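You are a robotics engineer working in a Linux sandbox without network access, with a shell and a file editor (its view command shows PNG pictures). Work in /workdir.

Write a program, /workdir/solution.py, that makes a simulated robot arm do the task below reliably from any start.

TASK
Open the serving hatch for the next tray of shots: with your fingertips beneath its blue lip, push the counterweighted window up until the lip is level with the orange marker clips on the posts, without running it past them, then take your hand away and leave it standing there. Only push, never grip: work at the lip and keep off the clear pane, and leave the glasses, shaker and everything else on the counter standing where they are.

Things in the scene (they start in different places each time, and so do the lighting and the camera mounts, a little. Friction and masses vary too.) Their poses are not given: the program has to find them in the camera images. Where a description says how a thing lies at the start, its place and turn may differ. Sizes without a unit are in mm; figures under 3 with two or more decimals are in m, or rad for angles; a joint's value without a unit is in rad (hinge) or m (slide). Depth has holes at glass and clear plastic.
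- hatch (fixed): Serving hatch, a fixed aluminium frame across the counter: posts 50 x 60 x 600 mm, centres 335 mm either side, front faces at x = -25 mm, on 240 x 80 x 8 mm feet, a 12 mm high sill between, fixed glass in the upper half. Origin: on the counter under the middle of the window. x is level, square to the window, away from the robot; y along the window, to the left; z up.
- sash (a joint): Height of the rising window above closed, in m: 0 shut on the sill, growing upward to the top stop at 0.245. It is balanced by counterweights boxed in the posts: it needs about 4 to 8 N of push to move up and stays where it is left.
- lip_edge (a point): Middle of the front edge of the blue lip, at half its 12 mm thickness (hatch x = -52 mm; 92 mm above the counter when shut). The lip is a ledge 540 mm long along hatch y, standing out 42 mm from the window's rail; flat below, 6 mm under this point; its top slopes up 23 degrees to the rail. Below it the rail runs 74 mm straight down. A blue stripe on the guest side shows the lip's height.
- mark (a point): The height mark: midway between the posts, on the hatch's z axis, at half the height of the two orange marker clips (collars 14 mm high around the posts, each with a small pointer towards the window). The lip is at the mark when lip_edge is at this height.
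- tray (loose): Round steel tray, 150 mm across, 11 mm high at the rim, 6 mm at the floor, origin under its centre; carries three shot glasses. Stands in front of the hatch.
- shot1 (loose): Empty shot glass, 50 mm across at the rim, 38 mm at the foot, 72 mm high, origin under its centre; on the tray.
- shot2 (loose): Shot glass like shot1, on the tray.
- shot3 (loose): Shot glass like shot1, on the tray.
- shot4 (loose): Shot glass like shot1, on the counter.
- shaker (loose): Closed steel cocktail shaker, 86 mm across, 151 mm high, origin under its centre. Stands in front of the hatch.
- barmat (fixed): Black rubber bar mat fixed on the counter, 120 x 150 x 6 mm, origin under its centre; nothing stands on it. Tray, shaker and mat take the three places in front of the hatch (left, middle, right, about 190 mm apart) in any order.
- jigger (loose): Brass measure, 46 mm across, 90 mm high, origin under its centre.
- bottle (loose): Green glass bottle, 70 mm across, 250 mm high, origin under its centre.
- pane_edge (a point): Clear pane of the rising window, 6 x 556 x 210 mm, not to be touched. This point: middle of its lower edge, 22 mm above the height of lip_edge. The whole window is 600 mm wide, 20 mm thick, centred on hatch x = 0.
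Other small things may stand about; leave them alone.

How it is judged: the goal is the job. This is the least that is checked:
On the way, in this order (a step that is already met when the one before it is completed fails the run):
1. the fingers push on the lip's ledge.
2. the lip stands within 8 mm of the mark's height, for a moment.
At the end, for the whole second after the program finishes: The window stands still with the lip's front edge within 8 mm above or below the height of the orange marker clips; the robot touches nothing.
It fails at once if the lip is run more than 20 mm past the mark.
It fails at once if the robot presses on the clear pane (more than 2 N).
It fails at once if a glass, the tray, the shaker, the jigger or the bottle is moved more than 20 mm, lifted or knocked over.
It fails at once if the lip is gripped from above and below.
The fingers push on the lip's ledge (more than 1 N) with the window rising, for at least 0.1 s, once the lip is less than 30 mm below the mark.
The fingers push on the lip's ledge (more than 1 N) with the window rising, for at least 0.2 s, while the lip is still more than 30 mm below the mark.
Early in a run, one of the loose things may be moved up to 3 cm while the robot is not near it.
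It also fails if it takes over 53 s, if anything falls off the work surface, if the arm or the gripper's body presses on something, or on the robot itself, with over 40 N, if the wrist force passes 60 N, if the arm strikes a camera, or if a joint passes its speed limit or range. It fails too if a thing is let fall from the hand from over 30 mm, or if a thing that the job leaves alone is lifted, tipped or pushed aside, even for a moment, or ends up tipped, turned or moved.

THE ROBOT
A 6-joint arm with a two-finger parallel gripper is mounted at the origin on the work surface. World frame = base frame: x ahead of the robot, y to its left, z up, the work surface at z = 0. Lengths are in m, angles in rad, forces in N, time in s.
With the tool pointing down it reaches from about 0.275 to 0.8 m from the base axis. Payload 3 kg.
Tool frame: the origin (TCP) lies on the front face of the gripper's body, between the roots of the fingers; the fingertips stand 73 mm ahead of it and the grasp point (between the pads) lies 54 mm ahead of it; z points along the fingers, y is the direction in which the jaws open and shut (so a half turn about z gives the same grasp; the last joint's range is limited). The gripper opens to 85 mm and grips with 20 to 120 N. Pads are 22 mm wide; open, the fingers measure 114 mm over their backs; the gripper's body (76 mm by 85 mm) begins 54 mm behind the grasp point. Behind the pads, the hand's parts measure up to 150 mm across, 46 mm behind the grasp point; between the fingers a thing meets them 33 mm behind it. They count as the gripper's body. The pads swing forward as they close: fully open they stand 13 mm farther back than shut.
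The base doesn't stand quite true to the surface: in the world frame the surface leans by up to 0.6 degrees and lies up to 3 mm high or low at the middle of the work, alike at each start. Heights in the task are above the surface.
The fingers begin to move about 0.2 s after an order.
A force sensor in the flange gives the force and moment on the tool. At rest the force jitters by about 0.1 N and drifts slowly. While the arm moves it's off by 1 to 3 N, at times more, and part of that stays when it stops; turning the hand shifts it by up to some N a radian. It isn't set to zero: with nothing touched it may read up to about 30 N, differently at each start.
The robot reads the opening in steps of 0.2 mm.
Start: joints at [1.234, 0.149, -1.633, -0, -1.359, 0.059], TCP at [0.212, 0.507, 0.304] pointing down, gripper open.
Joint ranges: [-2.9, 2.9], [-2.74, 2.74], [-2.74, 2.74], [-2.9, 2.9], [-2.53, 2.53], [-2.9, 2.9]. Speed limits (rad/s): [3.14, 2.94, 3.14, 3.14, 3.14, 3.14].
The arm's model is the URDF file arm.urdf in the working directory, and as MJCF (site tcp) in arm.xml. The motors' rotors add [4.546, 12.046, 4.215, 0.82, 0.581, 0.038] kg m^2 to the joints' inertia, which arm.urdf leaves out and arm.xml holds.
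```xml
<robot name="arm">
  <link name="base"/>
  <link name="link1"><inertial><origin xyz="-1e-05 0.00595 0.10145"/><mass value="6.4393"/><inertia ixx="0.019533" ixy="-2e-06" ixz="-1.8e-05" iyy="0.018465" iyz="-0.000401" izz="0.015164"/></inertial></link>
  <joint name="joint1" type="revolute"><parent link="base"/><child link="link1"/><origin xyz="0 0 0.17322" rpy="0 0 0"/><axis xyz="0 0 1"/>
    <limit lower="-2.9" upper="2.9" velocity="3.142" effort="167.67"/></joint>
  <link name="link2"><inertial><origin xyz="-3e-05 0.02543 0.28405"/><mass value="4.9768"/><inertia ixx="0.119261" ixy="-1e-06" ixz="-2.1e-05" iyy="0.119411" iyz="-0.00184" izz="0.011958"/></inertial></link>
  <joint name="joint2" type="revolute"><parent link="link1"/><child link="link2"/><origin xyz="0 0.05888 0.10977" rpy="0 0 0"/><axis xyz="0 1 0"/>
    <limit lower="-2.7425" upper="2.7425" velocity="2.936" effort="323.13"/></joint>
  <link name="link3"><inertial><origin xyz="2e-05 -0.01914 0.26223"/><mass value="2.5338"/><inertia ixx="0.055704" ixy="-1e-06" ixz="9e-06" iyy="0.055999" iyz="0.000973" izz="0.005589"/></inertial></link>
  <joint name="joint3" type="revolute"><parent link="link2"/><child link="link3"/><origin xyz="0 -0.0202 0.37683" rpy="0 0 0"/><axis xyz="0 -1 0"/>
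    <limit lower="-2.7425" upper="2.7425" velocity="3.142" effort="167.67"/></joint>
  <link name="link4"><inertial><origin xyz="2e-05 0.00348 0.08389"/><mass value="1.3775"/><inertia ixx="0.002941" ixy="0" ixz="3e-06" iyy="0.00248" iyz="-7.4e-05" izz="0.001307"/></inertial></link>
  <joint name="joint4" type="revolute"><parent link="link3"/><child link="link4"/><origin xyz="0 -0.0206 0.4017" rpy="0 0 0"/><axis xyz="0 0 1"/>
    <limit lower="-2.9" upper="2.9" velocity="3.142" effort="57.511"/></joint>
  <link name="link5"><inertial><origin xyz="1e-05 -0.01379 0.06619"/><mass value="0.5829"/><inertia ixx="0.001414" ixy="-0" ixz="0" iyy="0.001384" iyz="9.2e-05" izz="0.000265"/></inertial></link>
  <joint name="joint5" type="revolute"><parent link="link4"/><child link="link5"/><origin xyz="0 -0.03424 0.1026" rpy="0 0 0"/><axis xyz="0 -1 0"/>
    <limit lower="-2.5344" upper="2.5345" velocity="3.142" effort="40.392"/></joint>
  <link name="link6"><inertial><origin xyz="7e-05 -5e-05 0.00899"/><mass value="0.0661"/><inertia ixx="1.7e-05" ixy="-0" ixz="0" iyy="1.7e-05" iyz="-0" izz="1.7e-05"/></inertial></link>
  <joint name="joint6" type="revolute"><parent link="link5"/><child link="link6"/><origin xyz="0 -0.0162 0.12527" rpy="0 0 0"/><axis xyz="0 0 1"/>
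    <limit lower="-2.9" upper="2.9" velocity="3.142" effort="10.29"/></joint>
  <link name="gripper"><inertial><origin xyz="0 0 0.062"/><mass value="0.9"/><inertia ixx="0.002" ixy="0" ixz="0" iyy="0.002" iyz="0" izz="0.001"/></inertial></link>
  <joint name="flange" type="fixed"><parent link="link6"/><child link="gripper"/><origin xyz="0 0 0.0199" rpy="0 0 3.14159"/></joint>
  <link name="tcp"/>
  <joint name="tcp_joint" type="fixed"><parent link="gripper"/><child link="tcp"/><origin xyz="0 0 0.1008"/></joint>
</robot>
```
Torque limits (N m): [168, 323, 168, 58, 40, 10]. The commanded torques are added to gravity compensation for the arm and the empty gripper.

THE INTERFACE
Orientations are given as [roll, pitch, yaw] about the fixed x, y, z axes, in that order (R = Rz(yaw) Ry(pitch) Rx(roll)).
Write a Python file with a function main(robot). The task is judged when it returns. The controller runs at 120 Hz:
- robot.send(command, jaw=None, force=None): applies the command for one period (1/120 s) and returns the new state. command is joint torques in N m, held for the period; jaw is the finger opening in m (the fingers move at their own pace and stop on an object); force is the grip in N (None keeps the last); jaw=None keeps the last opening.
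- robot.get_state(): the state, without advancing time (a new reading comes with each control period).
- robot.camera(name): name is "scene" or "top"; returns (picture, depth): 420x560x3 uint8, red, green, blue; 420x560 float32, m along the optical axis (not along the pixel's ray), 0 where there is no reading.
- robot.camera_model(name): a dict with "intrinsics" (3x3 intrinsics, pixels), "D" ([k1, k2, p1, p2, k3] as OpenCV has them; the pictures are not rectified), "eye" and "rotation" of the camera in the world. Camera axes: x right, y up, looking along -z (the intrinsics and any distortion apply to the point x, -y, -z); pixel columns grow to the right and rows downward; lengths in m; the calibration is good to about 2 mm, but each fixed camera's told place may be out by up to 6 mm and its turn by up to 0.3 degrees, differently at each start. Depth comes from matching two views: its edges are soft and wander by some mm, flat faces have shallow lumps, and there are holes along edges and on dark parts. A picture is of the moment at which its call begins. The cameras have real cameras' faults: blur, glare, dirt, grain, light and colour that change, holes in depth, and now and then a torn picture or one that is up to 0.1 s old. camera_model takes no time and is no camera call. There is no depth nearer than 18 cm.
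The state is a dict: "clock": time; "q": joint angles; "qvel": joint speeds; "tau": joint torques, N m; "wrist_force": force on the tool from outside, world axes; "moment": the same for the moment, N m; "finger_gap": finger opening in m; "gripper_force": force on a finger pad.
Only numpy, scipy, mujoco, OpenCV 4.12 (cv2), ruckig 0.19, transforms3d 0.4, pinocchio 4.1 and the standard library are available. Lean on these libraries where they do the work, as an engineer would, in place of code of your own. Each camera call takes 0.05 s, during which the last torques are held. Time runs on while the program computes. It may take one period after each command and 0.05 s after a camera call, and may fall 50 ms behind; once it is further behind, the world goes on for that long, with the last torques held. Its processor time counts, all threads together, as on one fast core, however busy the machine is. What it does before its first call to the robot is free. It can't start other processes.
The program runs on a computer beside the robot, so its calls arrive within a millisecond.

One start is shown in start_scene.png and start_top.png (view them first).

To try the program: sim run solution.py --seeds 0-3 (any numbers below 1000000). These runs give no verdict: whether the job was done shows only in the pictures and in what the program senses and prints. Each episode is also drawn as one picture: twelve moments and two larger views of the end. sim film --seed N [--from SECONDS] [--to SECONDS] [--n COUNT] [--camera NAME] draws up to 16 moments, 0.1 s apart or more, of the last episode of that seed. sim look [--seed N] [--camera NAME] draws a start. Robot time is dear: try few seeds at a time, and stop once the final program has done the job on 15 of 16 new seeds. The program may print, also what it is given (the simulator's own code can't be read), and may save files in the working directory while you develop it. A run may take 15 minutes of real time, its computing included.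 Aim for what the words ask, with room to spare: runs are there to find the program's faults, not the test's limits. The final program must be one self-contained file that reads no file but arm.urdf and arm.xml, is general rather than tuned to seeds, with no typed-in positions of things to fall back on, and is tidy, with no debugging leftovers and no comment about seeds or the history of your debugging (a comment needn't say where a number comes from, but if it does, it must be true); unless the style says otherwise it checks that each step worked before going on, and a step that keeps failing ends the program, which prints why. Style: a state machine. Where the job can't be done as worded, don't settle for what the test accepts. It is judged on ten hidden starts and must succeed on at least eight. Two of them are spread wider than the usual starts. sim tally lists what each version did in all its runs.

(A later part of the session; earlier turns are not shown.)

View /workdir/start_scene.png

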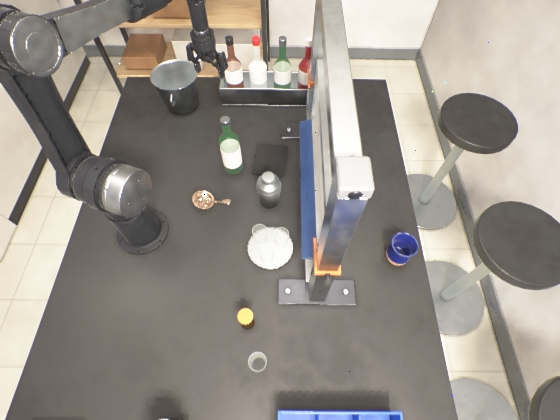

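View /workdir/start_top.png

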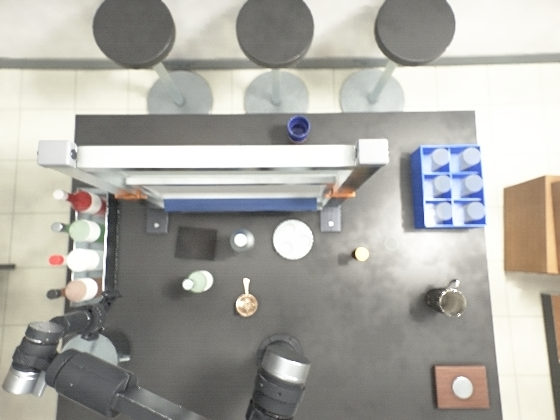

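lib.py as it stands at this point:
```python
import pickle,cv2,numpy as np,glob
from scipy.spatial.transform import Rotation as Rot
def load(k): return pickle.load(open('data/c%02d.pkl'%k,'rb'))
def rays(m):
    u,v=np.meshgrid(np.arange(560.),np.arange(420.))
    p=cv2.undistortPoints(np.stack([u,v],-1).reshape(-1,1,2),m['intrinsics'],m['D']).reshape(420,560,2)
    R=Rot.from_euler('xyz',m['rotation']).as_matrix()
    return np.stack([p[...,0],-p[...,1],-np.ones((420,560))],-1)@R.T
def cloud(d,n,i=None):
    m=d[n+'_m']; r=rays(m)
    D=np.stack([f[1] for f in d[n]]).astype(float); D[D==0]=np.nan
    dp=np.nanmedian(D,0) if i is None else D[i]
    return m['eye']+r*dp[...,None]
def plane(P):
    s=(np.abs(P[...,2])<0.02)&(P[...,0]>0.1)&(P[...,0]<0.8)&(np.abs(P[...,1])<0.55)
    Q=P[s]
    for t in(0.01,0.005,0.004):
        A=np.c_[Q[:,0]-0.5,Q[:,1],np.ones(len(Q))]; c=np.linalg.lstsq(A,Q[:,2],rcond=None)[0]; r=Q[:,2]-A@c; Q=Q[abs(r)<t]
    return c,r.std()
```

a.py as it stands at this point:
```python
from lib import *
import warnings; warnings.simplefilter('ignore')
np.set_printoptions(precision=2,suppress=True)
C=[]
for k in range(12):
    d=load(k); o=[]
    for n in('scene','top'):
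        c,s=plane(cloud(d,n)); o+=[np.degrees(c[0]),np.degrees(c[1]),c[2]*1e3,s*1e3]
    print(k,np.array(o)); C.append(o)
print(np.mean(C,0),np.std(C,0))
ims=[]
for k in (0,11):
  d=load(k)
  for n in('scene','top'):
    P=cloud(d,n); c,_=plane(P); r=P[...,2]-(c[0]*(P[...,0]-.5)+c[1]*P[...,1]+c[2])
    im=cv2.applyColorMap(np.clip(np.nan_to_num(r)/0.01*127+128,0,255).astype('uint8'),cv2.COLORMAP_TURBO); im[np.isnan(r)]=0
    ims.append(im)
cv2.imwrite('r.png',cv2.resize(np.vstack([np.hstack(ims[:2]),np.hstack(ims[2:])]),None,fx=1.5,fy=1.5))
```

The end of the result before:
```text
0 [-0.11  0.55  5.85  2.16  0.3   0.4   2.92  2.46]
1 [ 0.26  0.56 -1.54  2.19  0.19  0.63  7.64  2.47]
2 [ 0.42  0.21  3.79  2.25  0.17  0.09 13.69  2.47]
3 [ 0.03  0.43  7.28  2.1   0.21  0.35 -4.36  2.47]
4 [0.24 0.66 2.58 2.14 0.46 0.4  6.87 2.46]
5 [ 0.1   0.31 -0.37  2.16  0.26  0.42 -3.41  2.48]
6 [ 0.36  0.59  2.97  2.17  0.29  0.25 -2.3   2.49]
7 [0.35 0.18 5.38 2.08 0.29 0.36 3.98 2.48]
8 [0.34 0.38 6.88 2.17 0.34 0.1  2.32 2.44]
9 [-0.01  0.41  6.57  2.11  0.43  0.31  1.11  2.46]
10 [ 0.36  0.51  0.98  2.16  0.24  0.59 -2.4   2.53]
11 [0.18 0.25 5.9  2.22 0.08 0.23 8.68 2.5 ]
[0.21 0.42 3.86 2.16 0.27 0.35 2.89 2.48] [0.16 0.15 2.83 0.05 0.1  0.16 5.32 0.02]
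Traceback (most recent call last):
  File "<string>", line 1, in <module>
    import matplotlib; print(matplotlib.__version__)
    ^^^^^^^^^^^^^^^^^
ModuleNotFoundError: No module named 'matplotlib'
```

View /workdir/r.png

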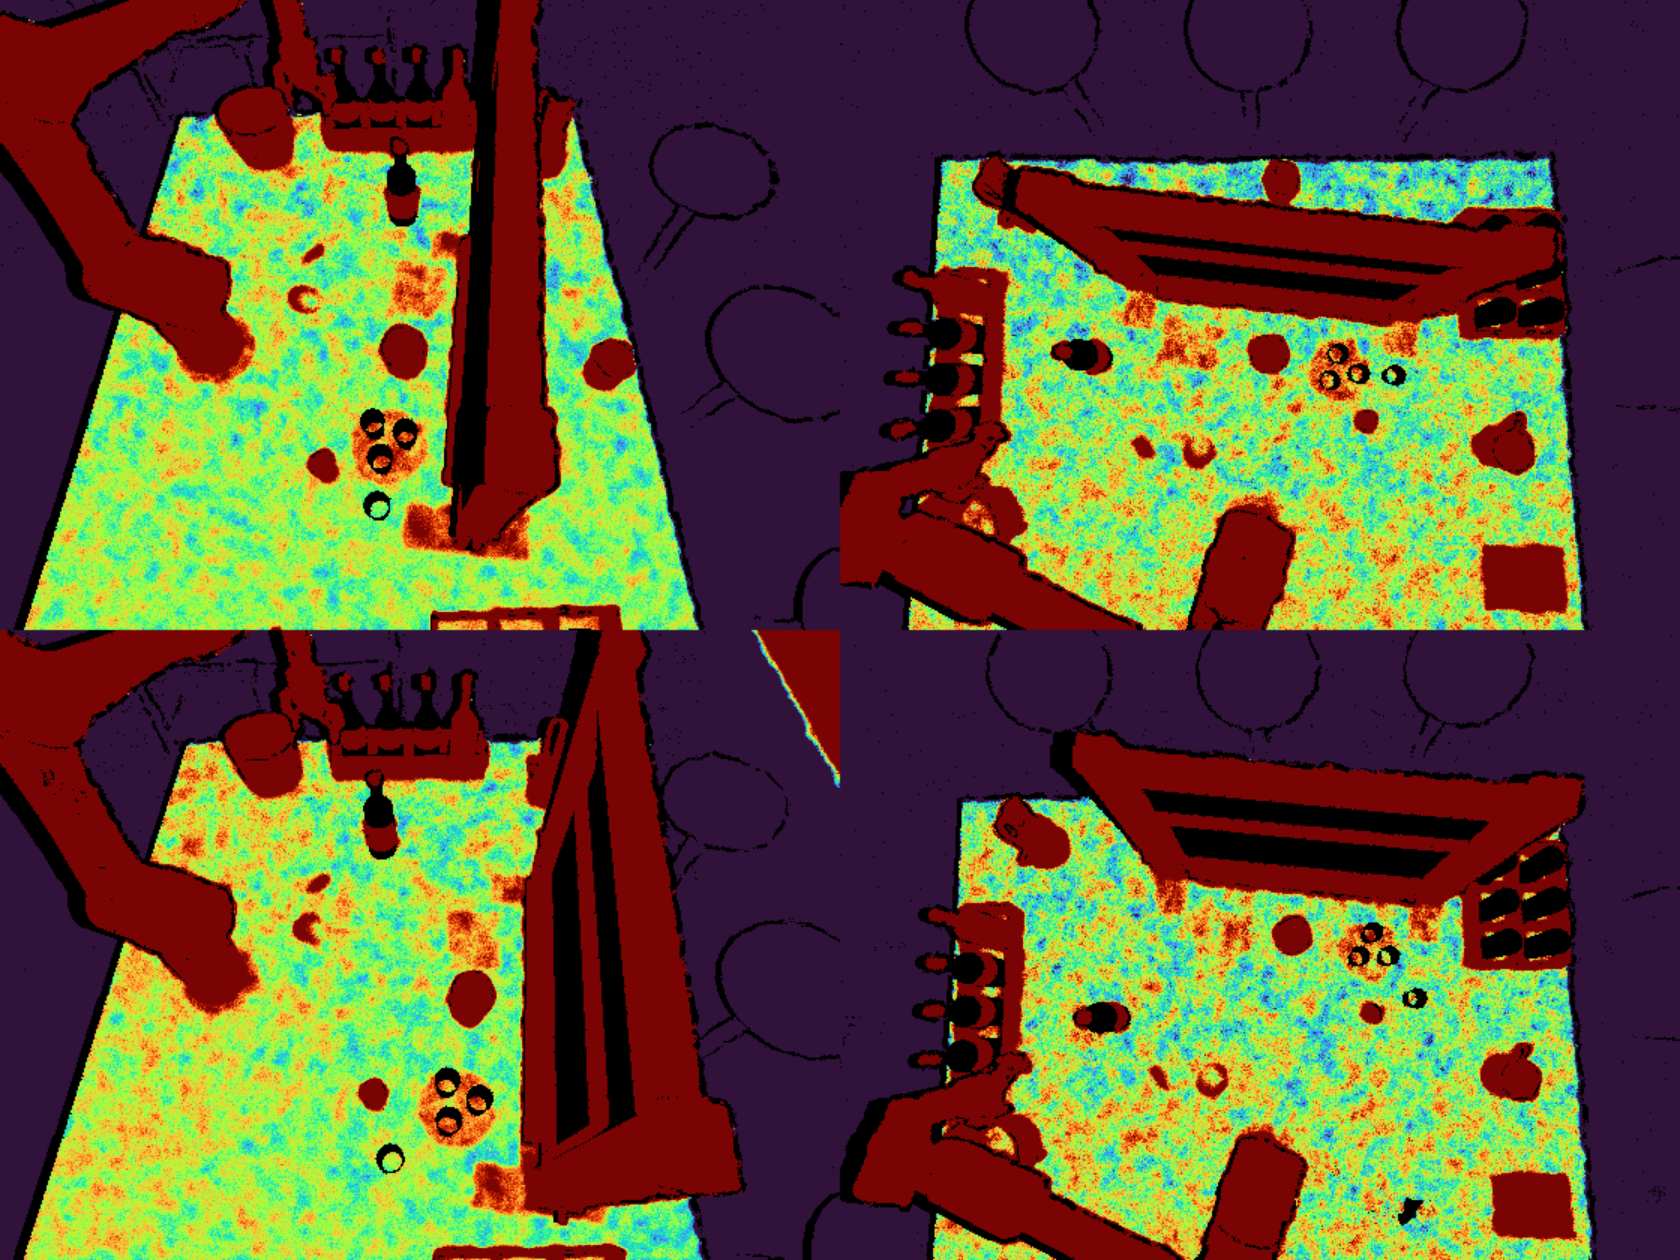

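```bash
cd /workdir; cat >> lib.py <<'E'
def level(P):
    c,_=plane(P); Q=P.copy()
    n=np.array([-c[0],-c[1],1]); n/=np.linalg.norm(n)
    R=Rot.align_vectors([[0,0,1]],[n])[0].as_matrix(); o=np.array([.5,0,c[2]])
    return (P-o)@R.T+[.5,0,0],R,o
def proj(m,X):
    R=Rot.from_euler('xyz',m['rotation']).as_matrix()
    c=(X.reshape(-1,3)-m['eye'])@R*[1,-1,-1]
    return cv2.projectPoints(c,np.zeros(3),np.zeros(3),m['intrinsics'],m['D'])[0].reshape(X.shape[:-1]+(2,))
def rough(d):
    P,_,_=level(cloud(d,'top')); s=(P[...,2]>0.57)&(P[...,2]<0.7)&(P[...,0]>0.4)
    Q=P[s][:,:2]; (cx,cy),(w,h),a=cv2.minAreaRect(Q.astype('f4'))
    e=np.linalg.eigh(np.cov(Q.T))[1][:,0]; e*=np.sign(e[0])
    return np.array([cx,cy]),np.arctan2(e[1],e[0]),(w,h)
E
cat > a.py <<'E'
from lib import *
import warnings; warnings.simplefilter('ignore')
np.set_printoptions(precision=3,suppress=True)
tiles=[]
for k in range(12):
    d=load(k); c,yaw,wh=rough(d); print(k,c,np.degrees(yaw).round(1),wh)
    Rh=Rot.from_euler('z',yaw).as_matrix(); row=[]
    for n in('scene','top'):
        im=np.mean([f[0] for f in d[n]],0).astype('uint8')[:,:,::-1]
        for s in(1,-1):
            u,v=proj(d[n+'_m'],Rh@np.array([0,s*.335,.25])+[*c,0]).astype(int)
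            row.append(cv2.resize(cv2.getRectSubPix(im,(70,70),(float(u),float(v))),None,fx=4,fy=4,interpolation=cv2.INTER_CUBIC))
    tiles.append(np.vstack(row))
    if k in(1,3):
        out=[]
        for n in('scene','top'):
            P,_,_=level(cloud(d,n)); H=(P-[*c,0])@Rh; col=d[n][0][0][:,:,::-1]
            s=(abs(H[...,0])<.3)&(abs(H[...,1])<.45)
            im=np.full((1100,1750,3),(60,90,60),'uint8')
            for h,cc in zip(H[s],col[s]):
                cc=tuple(int(x) for x in cc)
                if abs(h[0])<.08: cv2.circle(im,(int(650-h[1]*1500),int(1050-h[2]*1500)),2,cc,-1)
                if abs(h[1])<.25 and abs(h[0])<.12: cv2.circle(im,(int(1550+h[0]*1500),int(1050-h[2]*1500)),1,cc,-1)
            for z in range(7): cv2.line(im,(0,1050-150*z),(1750,1050-150*z),(0,255,255),1)
            cv2.line(im,(1550,0),(1550,1100),(0,255,255),1)
            out.append(im)
        cv2.imwrite(f'h{k}.png',np.vstack(out))
cv2.imwrite('c0.png',np.hstack(tiles[:6]));cv2.imwrite('c1.png',np.hstack(tiles[6:]))
E
python3 a.py
```

View /workdir/c0.png

View /workdir/c1.png

View /workdir/h3.png

```text
0 [ 0.592 -0.063] -6.8 (0.76359623670578, 0.07196234166622162)
1 [ 0.677 -0.006] 6.3 (0.08119624853134155, 0.7528902292251587)
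2 [ 0.657 -0.124] 1.2 (0.07647622376680374, 0.7653219699859619)
3 [0.716 0.075] -6.0 (0.7630271911621094, 0.0794239491224289)
4 [0.673 0.076] -5.6 (0.7640396356582642, 0.07935169339179993)
5 [0.682 0.143] -3.2 (0.7748198509216309, 0.08100507408380508)
6 [ 0.66  -0.111] 3.7 (0.07979490607976913, 0.7869596481323242)
7 [0.667 0.047] 3.8 (0.0776153951883316, 0.7702218890190125)
8 [ 0.602 -0.081] -1.5 (0.7677234411239624, 0.07393934577703476)
9 [0.66  0.064] -3.6 (0.7636228203773499, 0.07998590916395187)
10 [0.649 0.035] -4.9 (0.7760170698165894, 0.07530564069747925)
11 [ 0.704 -0.114] -6.3 (0.7589060068130493, 0.07729464024305344)
```

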